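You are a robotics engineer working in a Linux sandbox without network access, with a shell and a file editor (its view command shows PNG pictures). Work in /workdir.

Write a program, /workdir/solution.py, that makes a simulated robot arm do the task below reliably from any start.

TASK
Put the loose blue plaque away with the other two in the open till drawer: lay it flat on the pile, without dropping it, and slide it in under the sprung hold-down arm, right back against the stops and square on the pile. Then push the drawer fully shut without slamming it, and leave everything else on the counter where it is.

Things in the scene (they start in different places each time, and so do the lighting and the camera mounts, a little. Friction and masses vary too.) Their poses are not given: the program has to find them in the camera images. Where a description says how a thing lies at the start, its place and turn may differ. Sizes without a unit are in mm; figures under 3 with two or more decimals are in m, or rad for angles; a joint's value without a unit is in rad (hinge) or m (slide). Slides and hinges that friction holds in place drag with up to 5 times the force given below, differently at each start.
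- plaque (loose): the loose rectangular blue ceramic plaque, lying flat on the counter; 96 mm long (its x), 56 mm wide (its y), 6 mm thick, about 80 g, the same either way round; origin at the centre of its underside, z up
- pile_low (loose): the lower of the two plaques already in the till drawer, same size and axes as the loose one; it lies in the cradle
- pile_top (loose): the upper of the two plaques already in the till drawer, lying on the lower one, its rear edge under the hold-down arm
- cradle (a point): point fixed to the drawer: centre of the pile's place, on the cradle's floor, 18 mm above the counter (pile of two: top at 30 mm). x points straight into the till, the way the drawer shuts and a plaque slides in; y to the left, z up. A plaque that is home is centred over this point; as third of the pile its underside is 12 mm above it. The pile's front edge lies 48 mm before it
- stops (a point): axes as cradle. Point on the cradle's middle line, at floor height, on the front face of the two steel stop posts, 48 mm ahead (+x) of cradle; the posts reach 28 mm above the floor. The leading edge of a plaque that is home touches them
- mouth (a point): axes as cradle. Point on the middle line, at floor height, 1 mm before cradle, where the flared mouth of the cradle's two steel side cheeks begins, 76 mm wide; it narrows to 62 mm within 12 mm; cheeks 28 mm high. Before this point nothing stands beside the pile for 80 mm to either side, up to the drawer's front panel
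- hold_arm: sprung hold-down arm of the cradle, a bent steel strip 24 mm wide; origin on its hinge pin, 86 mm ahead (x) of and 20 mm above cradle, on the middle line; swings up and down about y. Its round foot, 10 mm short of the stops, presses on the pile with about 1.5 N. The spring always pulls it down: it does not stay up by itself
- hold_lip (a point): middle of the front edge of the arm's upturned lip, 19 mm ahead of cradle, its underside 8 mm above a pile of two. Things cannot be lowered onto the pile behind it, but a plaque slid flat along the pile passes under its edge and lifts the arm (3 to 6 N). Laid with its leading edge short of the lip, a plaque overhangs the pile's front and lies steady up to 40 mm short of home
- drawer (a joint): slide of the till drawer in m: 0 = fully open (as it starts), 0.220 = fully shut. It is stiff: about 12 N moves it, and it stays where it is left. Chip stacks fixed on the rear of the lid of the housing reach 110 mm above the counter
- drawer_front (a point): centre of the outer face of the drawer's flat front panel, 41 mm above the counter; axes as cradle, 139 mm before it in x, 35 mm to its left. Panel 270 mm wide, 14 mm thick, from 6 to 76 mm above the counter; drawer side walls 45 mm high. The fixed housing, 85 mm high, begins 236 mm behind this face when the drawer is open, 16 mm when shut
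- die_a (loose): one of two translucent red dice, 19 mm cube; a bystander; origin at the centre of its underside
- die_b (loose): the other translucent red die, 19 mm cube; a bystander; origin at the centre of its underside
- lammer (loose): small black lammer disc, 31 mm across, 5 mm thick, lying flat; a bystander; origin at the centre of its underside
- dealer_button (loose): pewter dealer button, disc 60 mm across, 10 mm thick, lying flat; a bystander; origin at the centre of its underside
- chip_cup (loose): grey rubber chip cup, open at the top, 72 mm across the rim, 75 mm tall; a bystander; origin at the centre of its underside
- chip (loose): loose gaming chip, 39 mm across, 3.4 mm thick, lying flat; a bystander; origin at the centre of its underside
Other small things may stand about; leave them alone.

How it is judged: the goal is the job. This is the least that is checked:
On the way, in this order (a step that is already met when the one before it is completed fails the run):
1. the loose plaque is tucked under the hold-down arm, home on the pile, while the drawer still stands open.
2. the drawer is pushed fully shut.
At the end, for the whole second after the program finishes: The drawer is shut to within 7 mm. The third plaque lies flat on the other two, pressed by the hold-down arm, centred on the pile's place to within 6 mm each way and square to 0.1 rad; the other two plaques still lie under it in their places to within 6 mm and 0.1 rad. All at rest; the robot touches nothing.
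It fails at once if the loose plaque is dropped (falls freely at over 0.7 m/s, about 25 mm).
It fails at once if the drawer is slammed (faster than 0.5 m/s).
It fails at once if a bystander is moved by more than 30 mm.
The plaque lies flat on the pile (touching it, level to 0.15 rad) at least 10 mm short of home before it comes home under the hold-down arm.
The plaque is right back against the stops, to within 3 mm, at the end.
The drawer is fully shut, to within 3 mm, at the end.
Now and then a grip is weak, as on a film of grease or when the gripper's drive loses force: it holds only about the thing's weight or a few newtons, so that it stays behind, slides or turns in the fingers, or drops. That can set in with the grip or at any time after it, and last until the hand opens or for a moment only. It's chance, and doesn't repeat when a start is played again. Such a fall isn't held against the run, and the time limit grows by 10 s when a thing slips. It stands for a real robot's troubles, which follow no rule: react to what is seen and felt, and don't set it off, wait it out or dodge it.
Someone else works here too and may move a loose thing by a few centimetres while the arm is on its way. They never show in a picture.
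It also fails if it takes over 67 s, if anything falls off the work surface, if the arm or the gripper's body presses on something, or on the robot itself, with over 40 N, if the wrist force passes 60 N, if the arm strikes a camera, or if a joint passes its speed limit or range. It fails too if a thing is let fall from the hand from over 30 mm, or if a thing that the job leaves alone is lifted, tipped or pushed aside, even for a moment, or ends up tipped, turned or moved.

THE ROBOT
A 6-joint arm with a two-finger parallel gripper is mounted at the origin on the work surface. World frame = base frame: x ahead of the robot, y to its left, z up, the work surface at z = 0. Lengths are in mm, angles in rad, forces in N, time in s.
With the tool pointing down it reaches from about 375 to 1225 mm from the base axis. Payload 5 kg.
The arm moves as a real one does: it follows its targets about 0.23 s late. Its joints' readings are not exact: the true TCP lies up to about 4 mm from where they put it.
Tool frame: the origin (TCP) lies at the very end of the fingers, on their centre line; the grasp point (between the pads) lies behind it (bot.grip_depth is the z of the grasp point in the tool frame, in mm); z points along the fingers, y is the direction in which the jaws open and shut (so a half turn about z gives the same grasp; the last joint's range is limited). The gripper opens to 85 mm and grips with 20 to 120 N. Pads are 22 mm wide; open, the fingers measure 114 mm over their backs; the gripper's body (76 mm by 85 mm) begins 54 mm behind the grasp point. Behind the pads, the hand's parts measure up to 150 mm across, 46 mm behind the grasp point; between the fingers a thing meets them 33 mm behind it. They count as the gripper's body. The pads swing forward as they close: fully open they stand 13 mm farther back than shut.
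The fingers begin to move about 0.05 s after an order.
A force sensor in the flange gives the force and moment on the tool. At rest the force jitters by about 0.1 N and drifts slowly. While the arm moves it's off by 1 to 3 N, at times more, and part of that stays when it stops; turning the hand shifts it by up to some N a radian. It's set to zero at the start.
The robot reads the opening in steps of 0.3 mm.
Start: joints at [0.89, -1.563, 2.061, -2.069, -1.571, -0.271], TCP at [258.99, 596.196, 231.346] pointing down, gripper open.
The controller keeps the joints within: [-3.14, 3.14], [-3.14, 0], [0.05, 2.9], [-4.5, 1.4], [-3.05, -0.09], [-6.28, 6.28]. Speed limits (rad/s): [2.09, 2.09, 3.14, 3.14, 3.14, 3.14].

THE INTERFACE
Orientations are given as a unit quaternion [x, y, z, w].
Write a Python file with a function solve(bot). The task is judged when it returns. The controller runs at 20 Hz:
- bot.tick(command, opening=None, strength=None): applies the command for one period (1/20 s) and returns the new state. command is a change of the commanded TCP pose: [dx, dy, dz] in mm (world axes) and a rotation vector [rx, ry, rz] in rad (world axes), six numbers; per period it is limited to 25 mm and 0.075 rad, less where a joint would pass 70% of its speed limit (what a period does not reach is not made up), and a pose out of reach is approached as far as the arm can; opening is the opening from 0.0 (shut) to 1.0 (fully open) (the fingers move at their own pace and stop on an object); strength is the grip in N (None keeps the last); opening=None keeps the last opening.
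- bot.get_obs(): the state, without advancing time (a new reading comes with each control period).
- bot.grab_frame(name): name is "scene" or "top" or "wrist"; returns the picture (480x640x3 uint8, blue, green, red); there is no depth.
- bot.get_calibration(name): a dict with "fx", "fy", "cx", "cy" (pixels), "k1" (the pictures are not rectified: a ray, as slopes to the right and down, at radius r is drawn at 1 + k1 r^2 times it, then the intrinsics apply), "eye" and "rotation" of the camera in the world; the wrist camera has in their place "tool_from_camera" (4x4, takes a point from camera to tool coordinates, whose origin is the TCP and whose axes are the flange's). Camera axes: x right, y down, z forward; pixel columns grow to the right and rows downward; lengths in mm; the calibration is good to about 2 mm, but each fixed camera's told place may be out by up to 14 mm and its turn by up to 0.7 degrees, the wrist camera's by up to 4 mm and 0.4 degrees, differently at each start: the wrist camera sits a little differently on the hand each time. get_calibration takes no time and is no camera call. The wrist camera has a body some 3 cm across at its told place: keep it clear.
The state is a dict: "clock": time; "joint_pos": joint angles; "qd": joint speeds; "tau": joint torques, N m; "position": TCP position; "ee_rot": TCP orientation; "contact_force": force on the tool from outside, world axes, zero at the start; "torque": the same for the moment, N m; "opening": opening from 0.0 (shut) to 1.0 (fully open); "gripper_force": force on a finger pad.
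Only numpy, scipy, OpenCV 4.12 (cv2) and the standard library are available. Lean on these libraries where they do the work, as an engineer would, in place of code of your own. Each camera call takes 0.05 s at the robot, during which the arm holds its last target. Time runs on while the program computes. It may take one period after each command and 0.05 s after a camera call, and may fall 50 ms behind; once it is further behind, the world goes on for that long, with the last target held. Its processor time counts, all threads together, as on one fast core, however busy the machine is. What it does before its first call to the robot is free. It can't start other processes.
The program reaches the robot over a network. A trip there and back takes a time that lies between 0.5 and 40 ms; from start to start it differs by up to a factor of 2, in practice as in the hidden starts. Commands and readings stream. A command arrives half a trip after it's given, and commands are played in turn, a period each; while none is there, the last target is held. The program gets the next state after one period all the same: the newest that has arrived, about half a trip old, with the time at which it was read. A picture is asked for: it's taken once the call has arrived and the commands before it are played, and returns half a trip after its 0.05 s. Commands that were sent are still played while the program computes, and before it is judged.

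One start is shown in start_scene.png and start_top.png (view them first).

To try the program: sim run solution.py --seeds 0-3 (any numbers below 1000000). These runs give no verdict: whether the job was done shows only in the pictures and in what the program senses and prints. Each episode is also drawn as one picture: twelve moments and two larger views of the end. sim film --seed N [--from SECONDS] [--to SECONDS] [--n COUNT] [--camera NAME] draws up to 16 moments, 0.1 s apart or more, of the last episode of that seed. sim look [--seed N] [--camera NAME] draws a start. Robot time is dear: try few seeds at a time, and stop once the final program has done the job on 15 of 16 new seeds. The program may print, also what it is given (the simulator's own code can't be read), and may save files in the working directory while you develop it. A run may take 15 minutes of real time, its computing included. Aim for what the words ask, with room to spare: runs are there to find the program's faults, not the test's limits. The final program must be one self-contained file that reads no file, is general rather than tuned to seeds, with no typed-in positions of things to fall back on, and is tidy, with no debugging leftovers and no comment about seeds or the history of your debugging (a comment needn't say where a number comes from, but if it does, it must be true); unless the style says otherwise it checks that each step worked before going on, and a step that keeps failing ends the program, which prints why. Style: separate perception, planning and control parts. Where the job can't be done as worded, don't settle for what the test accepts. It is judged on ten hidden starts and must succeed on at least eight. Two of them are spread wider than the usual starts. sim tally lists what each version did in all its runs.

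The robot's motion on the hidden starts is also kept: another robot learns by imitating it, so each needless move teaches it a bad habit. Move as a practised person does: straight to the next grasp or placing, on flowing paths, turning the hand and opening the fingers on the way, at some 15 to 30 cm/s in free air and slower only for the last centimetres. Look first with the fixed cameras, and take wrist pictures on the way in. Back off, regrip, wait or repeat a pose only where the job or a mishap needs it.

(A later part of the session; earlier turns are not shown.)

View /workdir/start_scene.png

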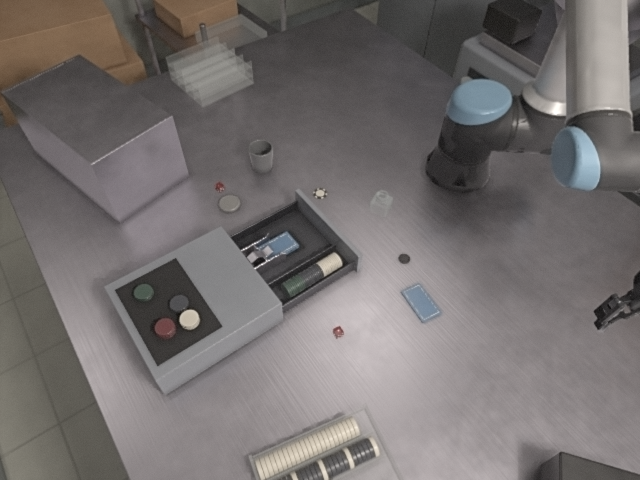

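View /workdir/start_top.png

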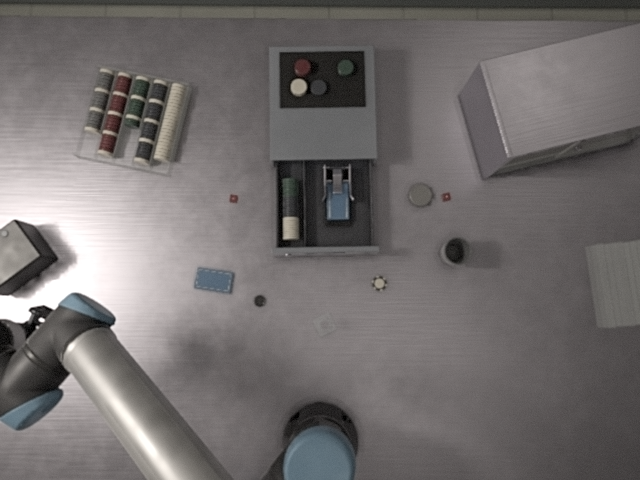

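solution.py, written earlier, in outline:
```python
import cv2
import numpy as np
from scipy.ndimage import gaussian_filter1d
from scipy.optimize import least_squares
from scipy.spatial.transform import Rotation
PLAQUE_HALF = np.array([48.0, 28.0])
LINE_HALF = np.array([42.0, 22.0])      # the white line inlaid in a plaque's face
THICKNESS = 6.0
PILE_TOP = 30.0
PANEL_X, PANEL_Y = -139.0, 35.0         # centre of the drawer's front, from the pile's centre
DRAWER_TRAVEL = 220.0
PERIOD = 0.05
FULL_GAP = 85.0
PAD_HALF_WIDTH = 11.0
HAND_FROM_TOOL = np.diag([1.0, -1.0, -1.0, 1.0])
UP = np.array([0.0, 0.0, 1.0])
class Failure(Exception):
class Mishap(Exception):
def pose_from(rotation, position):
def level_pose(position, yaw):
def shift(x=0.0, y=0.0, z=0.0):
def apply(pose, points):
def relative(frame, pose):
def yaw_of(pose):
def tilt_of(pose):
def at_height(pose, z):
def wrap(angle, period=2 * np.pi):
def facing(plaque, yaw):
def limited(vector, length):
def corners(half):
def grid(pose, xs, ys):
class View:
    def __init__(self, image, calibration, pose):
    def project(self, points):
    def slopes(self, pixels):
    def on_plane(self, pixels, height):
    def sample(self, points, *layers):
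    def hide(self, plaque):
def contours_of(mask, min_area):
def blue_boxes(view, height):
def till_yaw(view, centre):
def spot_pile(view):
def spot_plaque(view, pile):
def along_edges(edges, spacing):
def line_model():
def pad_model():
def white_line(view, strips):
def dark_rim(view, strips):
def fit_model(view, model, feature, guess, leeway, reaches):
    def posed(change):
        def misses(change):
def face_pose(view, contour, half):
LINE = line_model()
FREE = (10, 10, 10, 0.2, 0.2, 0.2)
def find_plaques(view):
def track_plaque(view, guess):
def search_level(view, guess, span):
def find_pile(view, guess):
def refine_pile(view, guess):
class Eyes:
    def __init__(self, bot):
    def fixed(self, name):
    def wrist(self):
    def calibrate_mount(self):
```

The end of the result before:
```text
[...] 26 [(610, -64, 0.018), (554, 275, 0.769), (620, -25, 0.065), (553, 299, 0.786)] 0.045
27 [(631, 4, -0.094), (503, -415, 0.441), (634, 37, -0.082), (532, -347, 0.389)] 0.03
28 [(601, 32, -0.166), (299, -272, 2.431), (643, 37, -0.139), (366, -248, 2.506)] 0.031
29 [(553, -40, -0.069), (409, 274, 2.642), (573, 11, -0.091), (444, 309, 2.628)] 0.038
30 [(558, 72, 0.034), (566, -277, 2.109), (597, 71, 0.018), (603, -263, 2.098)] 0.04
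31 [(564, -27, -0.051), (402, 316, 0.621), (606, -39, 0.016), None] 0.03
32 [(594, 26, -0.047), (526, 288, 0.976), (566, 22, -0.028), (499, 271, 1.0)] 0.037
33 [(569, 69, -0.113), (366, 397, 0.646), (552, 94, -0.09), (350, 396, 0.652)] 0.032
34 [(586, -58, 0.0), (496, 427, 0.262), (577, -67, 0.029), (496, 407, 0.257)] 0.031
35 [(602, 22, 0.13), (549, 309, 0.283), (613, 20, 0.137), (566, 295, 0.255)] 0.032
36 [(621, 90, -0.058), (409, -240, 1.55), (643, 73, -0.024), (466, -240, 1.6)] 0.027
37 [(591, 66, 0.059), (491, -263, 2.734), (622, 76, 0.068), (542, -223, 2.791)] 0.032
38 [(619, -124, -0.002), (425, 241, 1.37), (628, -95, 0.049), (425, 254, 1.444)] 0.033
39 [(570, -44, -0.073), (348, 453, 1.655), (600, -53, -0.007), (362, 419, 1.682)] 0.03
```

```bash
cd /workdir; cat >> solution.py <<'E'


# ---------------------------------------------------------------------------------- planning

OPEN_GAP = 70.0
GRIP_BEHIND = 16.0      # held this far behind its centre, a plaque gets home with the pads clear of the cheeks
GRIP_BELOW = 8.0        # TCP below the plaque's face: the closed fingertips stop about 1 mm above its underside
TIP_HEIGHT = 3.0        # fingertips above the TCP when closed on a plaque
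LAY_SHORT = 36.0        # laid this far short of home, a plaque is clear of the lip and lies steady
CARRY_HEIGHT = 95.0
PUSH_HEIGHT = 52.0
INNER_REACH = 380.0

# Parts of the open till, seen from the pile's centre: x from, x to, y from, y to, height.
TILL_BOXES = np.array([
    [-139, -125, -100, 170, 76],    # front panel
    [97, 380, -100, 170, 85],       # housing
    [-125, 97, -90, -82, 51],       # right wall
    [-125, 97, 154, 162, 51],       # left wall
    [-125, 97, 82, 142, 50],        # divider and chip roll
    [0, 90, 31, 40, 46],            # left cheek
    [0, 90, -40, -31, 46],          # right cheek
    [19, 90, -12, 12, 42]], float)  # hold-down arm

# Points under the pads, links, knuckles and body of the hand as it takes hold.
HAND_POINTS = np.array([
    [x, side * y, z]
    for half_x, y_from, y_to, z in ((11, 28, 43, TIP_HEIGHT), (19, 35, 55, 35), (19, 40, 70, 60), (38, 0, 43, 72))
    for x in np.linspace(-half_x, half_x, 5) for y in np.linspace(y_from, y_to, 5) for side in (-1, 1)])
TIP_CORNERS = corners([PAD_HALF_WIDTH, PLAQUE_HALF[1]]) + TIP_HEIGHT * UP


def till_clearance(hand, pile):
    x, y, z = apply(relative(at_height(pile, pile[2, 3] - PILE_TOP), hand), HAND_POINTS).T[..., None]
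    x_from, x_to, y_from, y_to, height = TILL_BOXES.T
    return np.max([x_from - x, x - x_to, y_from - y, y - y_to, z - height], axis=0).min()


def plan_grasp(plaque, pile, hand, margin):
    """The hand's pose for the grasp that takes least turning and keeps a margin from the till."""
    if tilt_of(plaque) < 0.04:
        plaque = at_height(plaque, plaque[2, 3])
    options = []
    for end in (plaque, facing(plaque, yaw_of(plaque) + np.pi)):
        turning = abs(wrap(yaw_of(end) - yaw_of(hand))) + abs(wrap(yaw_of(end) - yaw_of(pile)))
        for behind, drawback in ((GRIP_BEHIND, 0), (28.0, 8), (0.0, 12)):
            grasp = end @ shift(x=-behind, z=-GRIP_BELOW)
            clearance = till_clearance(grasp, pile)
            options.append((turning + drawback + max(0, margin - clearance) + 50 * (clearance < 0), grasp))
    return min(options, key=lambda option: option[0])[1]


def detour(start, goal):
    """A pose to pass on the way if the straight line would come too near the robot's base."""
    line = goal[:3, 3] - start[:3, 3]
    share = -start[:2, 3] @ line[:2] / max(line[:2] @ line[:2], 1.0)
    nearest = start[:3, 3] + share * line
    radius = np.linalg.norm(nearest[:2])
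    if not 0.15 < share < 0.85 or radius > INNER_REACH - 20:
        return None
    nearest[:2] *= (INNER_REACH + 10) / radius
    return level_pose(nearest, yaw_of(start) + share * wrap(yaw_of(goal) - yaw_of(start)))


def hand_for(plaque, held):
    """The hand's pose that brings the plaque, held as it is, to a pose."""
    return plaque @ np.linalg.inv(held)


def fit_to_insert(held):
    """Whether the plaque can go home held like this, with the fingers clear of the pile and cheeks."""
    tips = apply(np.linalg.inv(held), TIP_CORNERS)
    return tilt_of(held) < 0.3 and tips[:, 0].max() < -1.5 and tips[:, 2].min() > -THICKNESS - 0.3


def lies_on_pile(plaque, pile):
    """Whether the plaque lies flat on the pile, lined up well enough to be slid home from there."""
    offset = relative(pile, facing(plaque, yaw_of(pile)))
    x, y, z = offset[:3, 3]
    return (-50 < x < 5 and abs(y) < 6 and abs(z - THICKNESS) < 2.5
            and tilt_of(offset) < 0.06 and abs(yaw_of(offset)) < 0.15)


def is_home(plaque, pile):
    offset = relative(pile, facing(plaque, yaw_of(pile)))
    return (lies_on_pile(plaque, pile) and offset[0, 3] > -1.5 and abs(offset[1, 3]) < 3.5
            and abs(yaw_of(offset)) < 0.06)


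def plan_set_down(held, spot):
    """Hand poses in which a badly held plaque first meets the counter, and then lies flat on it."""
    lean = limited(Rotation.from_matrix(held[:3, :3]).inv().as_rotvec(), 0.6)
    hand = spot @ pose_from(Rotation.from_rotvec(lean), [-GRIP_BEHIND, 0, 0])
    floor = spot[2, 3] - THICKNESS + 1.0
    underside = apply(hand @ held, corners(PLAQUE_HALF) - THICKNESS * UP)
    plaque_gap, tip_gap = underside[:, 2].min() - floor, apply(hand, TIP_CORNERS)[:, 2].min() - floor
    meeting = shift(z=-min(plaque_gap, tip_gap)) @ hand
    fall = max(0.0, tip_gap - plaque_gap - 8.0)
    backwards = -(hand @ held)[:2, 2] * fall * 0.6
    return meeting, shift(*backwards, -fall) @ meeting


# ----------------------------------------------------------------------------------- control

FREE_SPEED = 280.0
TURN_SPEED = 1.3
ACCELERATION = 900.0
BRAKING = 450.0
TURN_ACCELERATION = 4.0
CREEP_SPEED = 3.5       # the arm is stiff and late, so hard contact is only ever met at this speed
GRIP_FORCE = 60.0
TRIES = 5


def braking_speed(distance, braking):
    """The speed from which steady braking, period by period, stops within a distance."""
    step = braking * PERIOD / 2
    return min(np.sqrt(2 * braking * distance + step ** 2) - step, distance / PERIOD)


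class Arm:
    """Streams smooth motion: a move that ends near its goal flows on into the next."""

    def __init__(self, bot):
        self.bot = bot
        self.state = bot.get_obs()
        self.target = self.pose
        self.velocity, self.spin = np.zeros(3), np.zeros(3)
        self.opening = self.strength = None

    @property
    def pose(self):
        return hand_pose(self.state)

    @property
    def force(self):
        return np.array(self.state["contact_force"])

    @property
    def gap(self):
        return self.state["opening"] * FULL_GAP

    def holds_plaque(self):
        return abs(self.gap - 2 * PLAQUE_HALF[1]) < 6

    def set_fingers(self, gap, strength=GRIP_FORCE):
        self.opening, self.strength = gap / FULL_GAP, strength

    def step(self, move=(0, 0, 0), turn=(0, 0, 0)):
        self.target = pose_from(Rotation.from_rotvec(turn) * Rotation.from_matrix(self.target[:3, :3]),
                                self.target[:3, 3] + move)
        self.velocity, self.spin = np.array(move) / PERIOD, np.array(turn) / PERIOD
        self.state = self.bot.tick([*move, *turn], self.opening, self.strength)

    def wait(self, seconds, until=lambda: False):
        for _ in range(round(seconds / PERIOD)):
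            self.step()
            if until():
                return True
        return False

    def halt(self):
        """Take back the part of the motion that the arm has not yet made."""
        self.step(limited(self.pose[:3, 3] - self.target[:3, 3], 20.0))
        self.velocity = np.zeros(3)

    def go(self, goal, speed=FREE_SPEED, within=0.1, braking=BRAKING, stop=lambda: False):
        """Head for a pose until within a distance of it; False if the stop condition came first."""
        for _ in range(400):
            way = goal[:3, 3] - self.target[:3, 3]
            turn = Rotation.from_matrix(goal[:3, :3] @ self.target[:3, :3].T).as_rotvec()
            distance, angle = np.linalg.norm(way) + 1e-9, np.linalg.norm(turn) + 1e-9
            if distance <= within and angle <= 0.001 + 0.008 * within:
                return True
            duration = max(distance / min(speed, braking_speed(distance, braking)),
                           angle / min(TURN_SPEED, braking_speed(angle, TURN_ACCELERATION / 2)))
            velocity = self.velocity + limited(way / duration - self.velocity, ACCELERATION * PERIOD)
            spin = self.spin + limited(turn / duration - self.spin, TURN_ACCELERATION * PERIOD)
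            self.step(velocity * PERIOD, spin * PERIOD)
            if stop():
                self.halt()
                return False
        raise Failure("a move did not reach its goal")

    def resisted(self, direction, limit):
        """A test for a force against a direction of more than limit above the present one."""
        present = self.force
        return lambda: (present - self.force) @ direction > limit

    def creep(self, direction, distance, stop):
        """Feel along a direction; True if the stop condition was met within the distance."""
        return not self.go(shift(*direction * distance) @ self.target, CREEP_SPEED, stop=stop)


class Job:
    """The steps of the task, each checked before the next."""

    def __init__(self, bot):
        self.eyes, self.arm = Eyes(bot), Arm(bot)
        self.pile = None            # pose of the pile's top plaque
        self.pile_measured = False  # whether that pose comes from the wrist camera
        self.free_spot = None       # where the plaque last lay flat on the counter

    def run(self):
        plaque = self.survey()
        if not any(self.eyes.calibrate_mount() for _ in range(3)):
            raise Failure("the wrist camera cannot make out the finger pads")
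        for _ in range(TRIES):
            try:
                self.put_away(self.search() if plaque is None else plaque)
                break
            except Mishap as mishap:
                print(f"{self.arm.state['clock']:.1f} s: {mishap}")
                plaque = None
        else:
            raise Failure(f"the plaque is not home after {TRIES} tries")
        self.shut_drawer()

    def survey(self):
        """Find the till and the loose plaque with the fixed cameras."""
        for name in ("top", "scene"):
            view = self.eyes.fixed(name)
            if self.pile is None:
                self.pile = spot_pile(view)
            plaque = None if self.pile is None else spot_plaque(view, self.pile)
            if plaque is not None:
                return plaque
        raise Failure(f"the cameras do not show the {'pile' if self.pile is None else 'loose plaque'}")

    def sight_plaque(self):
        """The loose plaque's pose from a wrist picture; None if it is not in full view."""
        for plaque in find_plaques(self.eyes.wrist()[0]):
            offset = relative(self.pile, plaque)[:3, 3]
            if np.linalg.norm(offset) > 45 or abs(offset[2]) > 3.5 or tilt_of(plaque) > 0.05:
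                return plaque
        return None

    def search(self):
        """Find the plaque again after a mishap: from here, from higher up, then with the fixed cameras."""
        self.arm.set_fingers(OPEN_GAP)
        for height in (0.0, 130.0, 250.0):
            if height > self.arm.target[2, 3]:
                self.arm.go(at_height(self.arm.target, height))
            self.arm.wait(0.3)
            plaque = self.sight_plaque()
            if plaque is not None:
                return plaque
        return self.survey()

    def put_away(self, plaque):
        if self.pile_measured and is_home(plaque, self.pile):
            return
        plaque, held = self.grasp(plaque)
        if not (self.pile_measured and lies_on_pile(plaque, self.pile)):
            held = self.carry(held)
            self.lay(held)
        self.slide_home(held)

    def approach(self, plaque):
        """Bring the open fingers just above the plaque, looking on the way; gives it and the grasp."""
        arm = self.arm
        arm.set_fingers(OPEN_GAP)
        grasp = plan_grasp(plaque, self.pile, arm.target, margin=8)
        if np.linalg.norm(grasp[:2, 3] - arm.target[:2, 3]) > 45 or arm.target[2, 3] > grasp[2, 3] + 130:
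            if arm.target[2, 3] < CARRY_HEIGHT - 10:
                arm.go(at_height(arm.target, CARRY_HEIGHT + 15), within=25)
            above = grasp @ shift(z=95)
            via = detour(arm.target, above)
            if via is not None:
                arm.go(via, within=100)
            arm.go(above, within=12)
            seen = self.sight_plaque()
            if seen is not None:
                grasp = plan_grasp(seen, self.pile, arm.target, margin=2)
        elif abs(relative(grasp, arm.target)[1, 3]) > 4 and arm.target[2, 3] < grasp[2, 3] + 20:
            arm.go(at_height(arm.target, grasp[2, 3] + 30), within=8)
        for _ in range(3):
            arm.go(grasp @ shift(z=26), within=1)
            plaque = self.sight_plaque()
            if plaque is None:
                raise Mishap("the plaque is not where it was seen")
            grasp = plan_grasp(plaque, self.pile, arm.target, margin=2)
            error = relative(grasp, arm.target)
            if np.linalg.norm(error[:2, 3]) < 8 and abs(yaw_of(error)) < 0.12:
                return facing(plaque, yaw_of(grasp)), grasp
        raise Mishap("the plaque does not stay in one place")

    def grasp(self, plaque):
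        """Take hold of the plaque by its long edges; gives its pose in the world and in the hand."""
        arm = self.arm
        plaque, grasp = self.approach(plaque)
        blocked = arm.resisted(-UP, 8)
        if not arm.go(grasp, 60, braking=80, stop=blocked) or arm.wait(0.2, until=blocked):
            arm.go(arm.pose @ shift(z=15))
            raise Mishap("the fingers met something beside the plaque")
        arm.set_fingers(0)
        arm.wait(0.5, until=lambda: arm.state["gripper_force"] > GRIP_FORCE / 2)
        if not arm.holds_plaque():
            raise Mishap("the fingers did not close on the plaque")
        if tilt_of(plaque) < 0.04 and plaque[2, 3] < THICKNESS + 5:
            self.free_spot = at_height(plaque, plaque[2, 3])
        return plaque, relative(grasp, plaque)

    def move_held(self, goal, within, speed=FREE_SPEED):
        arm, present = self.arm, self.arm.force
        if not arm.go(goal, speed, within,
                      stop=lambda: not arm.holds_plaque() or np.linalg.norm(arm.force - present) > 25):
            self.give_up_hold(None)

    def check_hold(self, held):
        """Measure the plaque in the hand; gives that, and the picture with the plaque hidden."""
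        view, hand = self.eyes.wrist()
        plaque = track_plaque(view, hand @ held)
        if plaque is None:
            near = [p for p in find_plaques(view) if np.linalg.norm(p[:3, 3] - hand[:3, 3]) < 45]
            plaque = facing(near[0], yaw_of(hand)) if near else None
        held = None if plaque is None else relative(hand, plaque)
        if held is None or not fit_to_insert(held) or not self.arm.holds_plaque():
            self.give_up_hold(held)
        view.hide(plaque)
        return held, view

    def give_up_hold(self, held):
        """End a carry that has gone wrong, taking the plaque back to the counter if it is still held."""
        arm = self.arm

        def lost():
            return not arm.holds_plaque()

        if arm.wait(0.15, until=lost):
            raise Mishap("the plaque slipped out of the fingers")
        if self.free_spot is None:
            raise Failure("the plaque is badly held and no free place is known to set it down")
        if held is None:
            plaque = self.sight_plaque()
            hanging = pose_from(Rotation.from_euler("y", np.pi / 2), [0, 0, -GRIP_BEHIND])
            held = hanging if plaque is None else facing(relative(arm.pose, plaque), 0)
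        meeting, lying = plan_set_down(held, self.free_spot)
        if np.linalg.norm(meeting[:2, 3] - arm.target[:2, 3]) > 30:
            height = CARRY_HEIGHT + meeting[2, 3]
            route = [at_height(arm.target, height + 15), shift(z=CARRY_HEIGHT) @ meeting]
            if not all(arm.go(pose, 200, within=20, stop=lost) for pose in route):
                raise Mishap("the plaque slipped out of the fingers")
        pressing = arm.resisted(-UP, 10)
        arm.go(meeting, 100, braking=60, stop=pressing)
        arm.set_fingers(0, strength=20)
        arm.go(lying, 40, stop=pressing)
        arm.wait(0.2)
        raise Mishap("the plaque shifted in the fingers and was set down for a new grip")

    def carry(self, held):
        """Lift the plaque and bring it above the pile, measuring the pile from beside it on the way in."""
        arm = self.arm
        side = np.sign(relative(self.pile, arm.target)[1, 3])
        raised = at_height(arm.target, CARRY_HEIGHT + 20)
        self.move_held(raised, within=45)
        held, _ = self.check_hold(held)
        self.move_held(raised, within=28)
        for beside in (62, 25, -25):
            self.move_held(at_height(self.pile @ shift(-55, side * beside), CARRY_HEIGHT), within=3)
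            held, view = self.check_hold(held)
            pile = find_pile(view, self.pile)
            if pile is not None:
                break
        else:
            raise Failure("the wrist camera cannot make out the pile")
        self.pile, self.pile_measured = pile, True
        self.move_held(hand_for(self.pile @ shift(x=-LAY_SHORT - 4, z=THICKNESS + 24), held), within=0.5, speed=150)
        held, view = self.check_hold(held)
        self.pile = refine_pile(view, self.pile)
        return held

    def lay(self, held):
        """Lower the plaque flat onto the pile, short of the hold-down arm's lip."""
        arm = self.arm
        laid = hand_for(self.pile @ shift(x=-LAY_SHORT, z=THICKNESS), held)
        if arm.go(shift(z=1.2) @ laid, 60, braking=80, stop=arm.resisted(-UP, 6)):
            touched = arm.creep(-UP, 4.5, arm.resisted(-UP, 1.8))
            if touched and arm.pose[2, 3] - laid[2, 3] < 3 and arm.holds_plaque():
                return
        if arm.holds_plaque():
            arm.go(shift(z=25) @ laid)
        self.give_up_hold(None)

    def slide_home(self, held):
        """Slide the plaque along the pile, under the hold-down arm, to the stops, and let go."""
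        arm, ahead = self.arm, self.pile[:3, 0]
        home = hand_for(self.pile @ shift(z=THICKNESS), held)
        home[2, 3] = arm.target[2, 3]
        if arm.go(shift(*-1.5 * ahead) @ home, 45, braking=60, stop=arm.resisted(ahead, 12)):
            arm.creep(ahead, 4.5, arm.resisted(ahead, 4))
        arm.set_fingers(OPEN_GAP)
        arm.wait(0.5, until=lambda: arm.gap > OPEN_GAP - 4)
        plaque = track_plaque(self.eyes.wrist()[0], self.pile @ shift(z=THICKNESS))
        if plaque is None or not is_home(plaque, self.pile):
            raise Mishap("the plaque did not get right home")

    def shut_drawer(self):
        """Go over the front panel and push it with the closed fingers until the drawer meets its stop."""
        arm = self.arm
        front = at_height(self.pile, PUSH_HEIGHT) @ shift(PANEL_X - PAD_HALF_WIDTH, PANEL_Y / 2)
        ahead = front[:3, 0]
        arm.go(at_height(arm.target, CARRY_HEIGHT + 10), within=35)
        arm.set_fingers(0, strength=20)
        arm.go(at_height(front @ shift(x=-22), CARRY_HEIGHT), within=18)
        if not arm.go(front @ shift(x=-14), 150, within=8, stop=arm.resisted(-UP, 12)):
            raise Failure("something stands in front of the drawer")
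        unloaded = arm.force
        overloaded = arm.resisted(ahead, 48)
        arm.go(front @ shift(x=10), 30, within=5, stop=overloaded)
        shut = front @ shift(x=DRAWER_TRAVEL)
        arm.go(shut @ shift(x=-3), 140, braking=120, stop=overloaded)
        at_stop = arm.resisted(ahead, 7)
        stopped = arm.creep(ahead, 12, lambda: at_stop() or overloaded())
        short = -relative(shut, arm.pose)[0, 3]
        push = (unloaded - arm.force) @ ahead
        arm.go(arm.target @ shift(x=-25, z=15), 150)
        arm.wait(0.2)
        if not stopped or short > 3:
            raise Failure(f"the drawer is not felt to be shut: {short:.1f} mm to go, pushing with {push:.0f} N")


def solve(bot):
    cv2.setNumThreads(1)
    try:
        Job(bot).run()
        print("The plaque is home and the drawer is shut.")
    except Failure as failure:
        print(f"Stopped: {failure}.")
E
cat > harness.py <<'E'

import pickle as _pk, time as _t, glob as _g
_solve=solve
def _d(p):
    if isinstance(p,np.ndarray) and p.shape==(4,4): return '[%.1f %.1f %.1f | %.3f %.3f %.3f]'%(*p[:3,3],*Rotation.from_matrix(p[:3,:3]).as_euler('xyz'))
    if isinstance(p,(tuple,list)): return ' '.join(_d(x) for x in p)
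    return '' if isinstance(p,View) else str(p)
class _Bot:
    def __init__(s,b): s.b=b; s.log=[]; s.pics=[]; s.tag='';s.txt=[]
    def __getattr__(s,n): return getattr(s.b,n)
    def tick(s,c,o=None,st=None):
        if 'FAULT' in globals(): o,st=FAULT(s,o,st)
        r=s.b.tick(c,o,st); s.log.append((s.tag,c,r)); return r
    def grab_frame(s,n):
        a=s.b.get_obs(); im=s.b.grab_frame(n); s.pics.append((n,im,a,s.b.get_obs(),s.tag)); return im
def solve(bot):
    B=_Bot(bot); J=[]
    def wrapm(name,tag):
        f=getattr(Job,name)
        def g(self,*a,**k):
            J[:]=[self]; B.job=self
            if tag: B.tag=name
            n=len(B.log); r=f(self,*a,**k)
            F=np.array([l[2]['contact_force'] for l in B.log[n:]] or [[0,0,0]])
            B.txt.append('%.2f %s %s F%.1f %s'%(self.arm.state['clock'],name,_d(r),np.linalg.norm(F,axis=1).max(),'pile'+_d(self.pile) if name in('survey','carry') else '')); return r
        setattr(Job,name,g)
    for n in 'survey search grasp carry lay slide_home shut_drawer give_up_hold'.split(): wrapm(n,1)
    for n in 'sight_plaque check_hold'.split(): wrapm(n,0)
    G=globals(); fm=fit_model; ih=is_home
    def fm2(v,m,f,g,l,r):
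        o=fm(v,m,f,g,l,r)
        if l is not FREE or o[1]<.85: B.txt.append('     fit %s %s sup %.2f'%(l[:3],_d(o[0]),o[1]))
        return o
    def ih2(p,q,*a): B.txt.append('     home? '+_d(relative(q,p))); return ih(p,q,*a)
    G['fit_model']=fm2; G['is_home']=ih2
    try: _solve(B)
    finally:
        k='%.0f'%(abs(bot.get_calibration('top')['eye'][0])*1e4%1e5)
        print('\n'.join(B.txt)); print('rec',k)
        _pk.dump(dict(log=B.log,pics=B.pics,cal={n:bot.get_calibration(n) for n in('top','scene','wrist')},mount=J[0].eyes.mount,pile=J[0].pile),open(f'd/r{k}.pkl','wb'))
E
cat > show.py <<'E'
import sys,pickle; from solution import *
np.set_printoptions(precision=2,suppress=True,linewidth=200)
R=pickle.load(open(f'd/r{sys.argv[1]}.pkl','rb')); P=R['pile']
I=[p[1] for p in R['pics']][-16:]; I+=[I[0]*0]*(-len(I)%4)
cv2.imwrite('m.png',cv2.resize(np.vstack([np.hstack(I[k:k+4]) for k in range(0,len(I),4)]),None,fx=.7,fy=.7,interpolation=cv2.INTER_AREA))
for t,c,o in R['log']:
    if t in sys.argv[2:]: print(t[:5],round(o['clock'],2),(np.array(c[:3])@P[:3,:3]*20).round(0),relative(P,hand_pose(o))[:3,3],(o['contact_force']@P[:3,:3]).round(1),round(o['opening']*85,1),round(o['gripper_force']))
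E
cat solution.py harness.py > dev.py; sim run dev.py --seeds 1-2
```

```text
seed 1: ran (18.72 s)
  peaks (forces smoothed over 0.04 s; joint_speed as a share of its limit): {'wrist_N': 36.74, 'joint_speed': 0.27}
  printed:
    The plaque is home and the drawer is shut.
    0.00 survey [348.7 442.4 6.0 | 0.000 0.000 1.213] F0.0 pile[558.6 65.7 30.0 | 0.000 0.000 0.136]
         fit (4, 4, 4) [0.5 2.1 2.4 | 0.000 0.000 0.004] sup 0.97
         fit (10, 10, 10) [359.6 451.0 68.4 | 0.058 0.202 -1.870] sup 0.00
    1.21 sight_plaque [361.3 423.6 6.1 | -0.003 0.000 -1.904] F0.0 
    1.91 sight_plaque [361.3 424.7 6.9 | -0.003 0.001 1.237] F0.0 
    3.20 grasp [361.3 424.7 6.9 | -0.003 0.001 1.237] [16.0 -0.0 8.0 | -0.003 0.001 -0.000] F15.8 
    3.65 check_hold [16.0 0.0 6.6 | -0.002 0.005 -0.001]  F0.0 
    5.40 check_hold [16.0 -0.0 6.6 | 0.000 0.005 -0.002]  F0.0 
         fit (10, 10, 3) [573.9 47.5 30.4 | -0.000 -0.000 0.131] sup 0.57
    6.29 check_hold [16.0 0.0 6.6 | -0.000 0.005 -0.002]  F0.0 
         fit (2, 5, 2) [574.9 47.1 30.4 | -0.000 -0.000 0.130] sup 0.39
    6.29 carry [16.0 0.0 6.6 | -0.000 0.005 -0.002] F17.9 pile[574.9 47.1 30.4 | -0.000 -0.000 0.130]
    7.79 lay None F8.8 
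         home? [1.4 -0.1 6.2 | 0.003 -0.001 -0.002]
    10.29 slide_home None F23.1 
    17.38 shut_drawer None F42.5 
    rec 63585
seed 2: ran (19.14 s)
  peaks (forces smoothed over 0.04 s; joint_speed as a share of its limit): {'wrist_N': 15.42, 'joint_speed': 0.37}; upsets: ['plaque was moved 19 mm at 3.7 s']
  printed:
    6.8 s: the plaque shifted in the fingers and was set down for a new grip
    9.6 s: the plaque shifted in the fingers and was set down for a new grip
    12.4 s: the plaque shifted in the fingers and was set down for a new grip
    15.1 s: the plaque shifted in the fingers and was set down for a new grip
    17.8 s: the plaque shifted in the fingers and was set down for a new grip
    Stopped: the plaque is not home after 5 tries.
    0.00 survey [411.6 -429.9 6.0 | 0.000 0.000 1.337] F0.0 pile[572.8 49.8 30.0 | 0.000 0.000 -0.128]
         fit (4, 4, 4) [-1.0 -1.2 1.3 | -0.000 0.000 -0.007] sup 0.97
    4.20 sight_plaque [420.1 -441.0 6.9 | -0.006 0.003 1.340] F0.0 
    4.88 sight_plaque [420.0 -439.2 5.9 | -0.010 0.001 1.340] F0.0 
    6.17 grasp [420.0 -439.2 5.9 | -0.010 0.001 1.340] [16.0 0.0 8.0 | -0.010 0.001 0.000] F44.7 
    6.42 sight_plaque [420.0 -439.3 6.9 | -0.006 0.003 1.344] F0.0 
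    7.15 sight_plaque [420.0 -439.2 6.9 | -0.004 0.002 1.341] F0.0 
    7.15 search [420.0 -439.2 6.9 | -0.004 0.002 1.341] F1.4 
    7.58 sight_plaque [420.0 -439.2 7.7 | -0.003 0.002 1.341] F0.0 
    8.86 grasp [420.0 -439.2 7.7 | -0.003 0.002 1.341] [16.0 0.0 8.0 | -0.003 0.002 -0.000] F45.1 
    9.11 sight_plaque [420.1 -439.6 6.8 | -0.006 0.003 1.342] F0.0 
    9.94 sight_plaque [420.0 -439.3 6.9 | -0.003 0.003 1.342] F0.0 
    9.94 search [420.0 -439.3 6.9 | -0.003 0.003 1.342] F0.8 
    10.32 sight_plaque [420.0 -439.3 7.8 | -0.002 0.002 1.342] F0.0 
    11.61 grasp [420.0 -439.3 7.8 | -0.002 0.002 1.342] [16.0 -0.0 8.0 | -0.002 0.002 0.000] F44.8 
    11.86 sight_plaque [420.1 -439.7 6.8 | -0.006 0.003 1.343] F0.0 
    12.68 sight_plaque [419.9 -439.4 6.9 | -0.006 0.003 1.343] F0.0 
    12.68 search [419.9 -439.4 6.9 | -0.006 0.003 1.343] F0.9 
    13.07 sight_plaque [419.9 -439.5 7.7 | -0.003 0.003 1.343] F0.0 
    14.35 grasp [419.9 -439.5 7.7 | -0.003 0.003 1.343] [16.0 0.0 8.0 | -0.003 0.003 0.000] F44.6 
    14.60 sight_plaque [420.0 -439.9 6.8 | -0.005 0.003 1.344] F0.0 
    15.43 sight_plaque [419.8 -439.5 6.9 | -0.005 0.002 1.344] F0.0 
    15.43 search [419.8 -439.5 6.9 | -0.005 0.002 1.344] F1.3 
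    15.81 sight_plaque [419.8 -439.6 7.2 | -0.005 0.003 1.344] F0.0 
    17.08 grasp [419.8 -439.6 7.2 | -0.005 0.003 1.344] [16.0 -0.0 8.0 | -0.005 0.003 0.000] F46.3 
    17.33 sight_plaque [419.9 -439.9 6.8 | -0.005 0.003 1.345] F0.0 
    rec 46384
seed 1 drawn, picture: /workdir/pics/film_5_1.png
seed 2 drawn, picture: /workdir/pics/film_5_2.png
2 run
```

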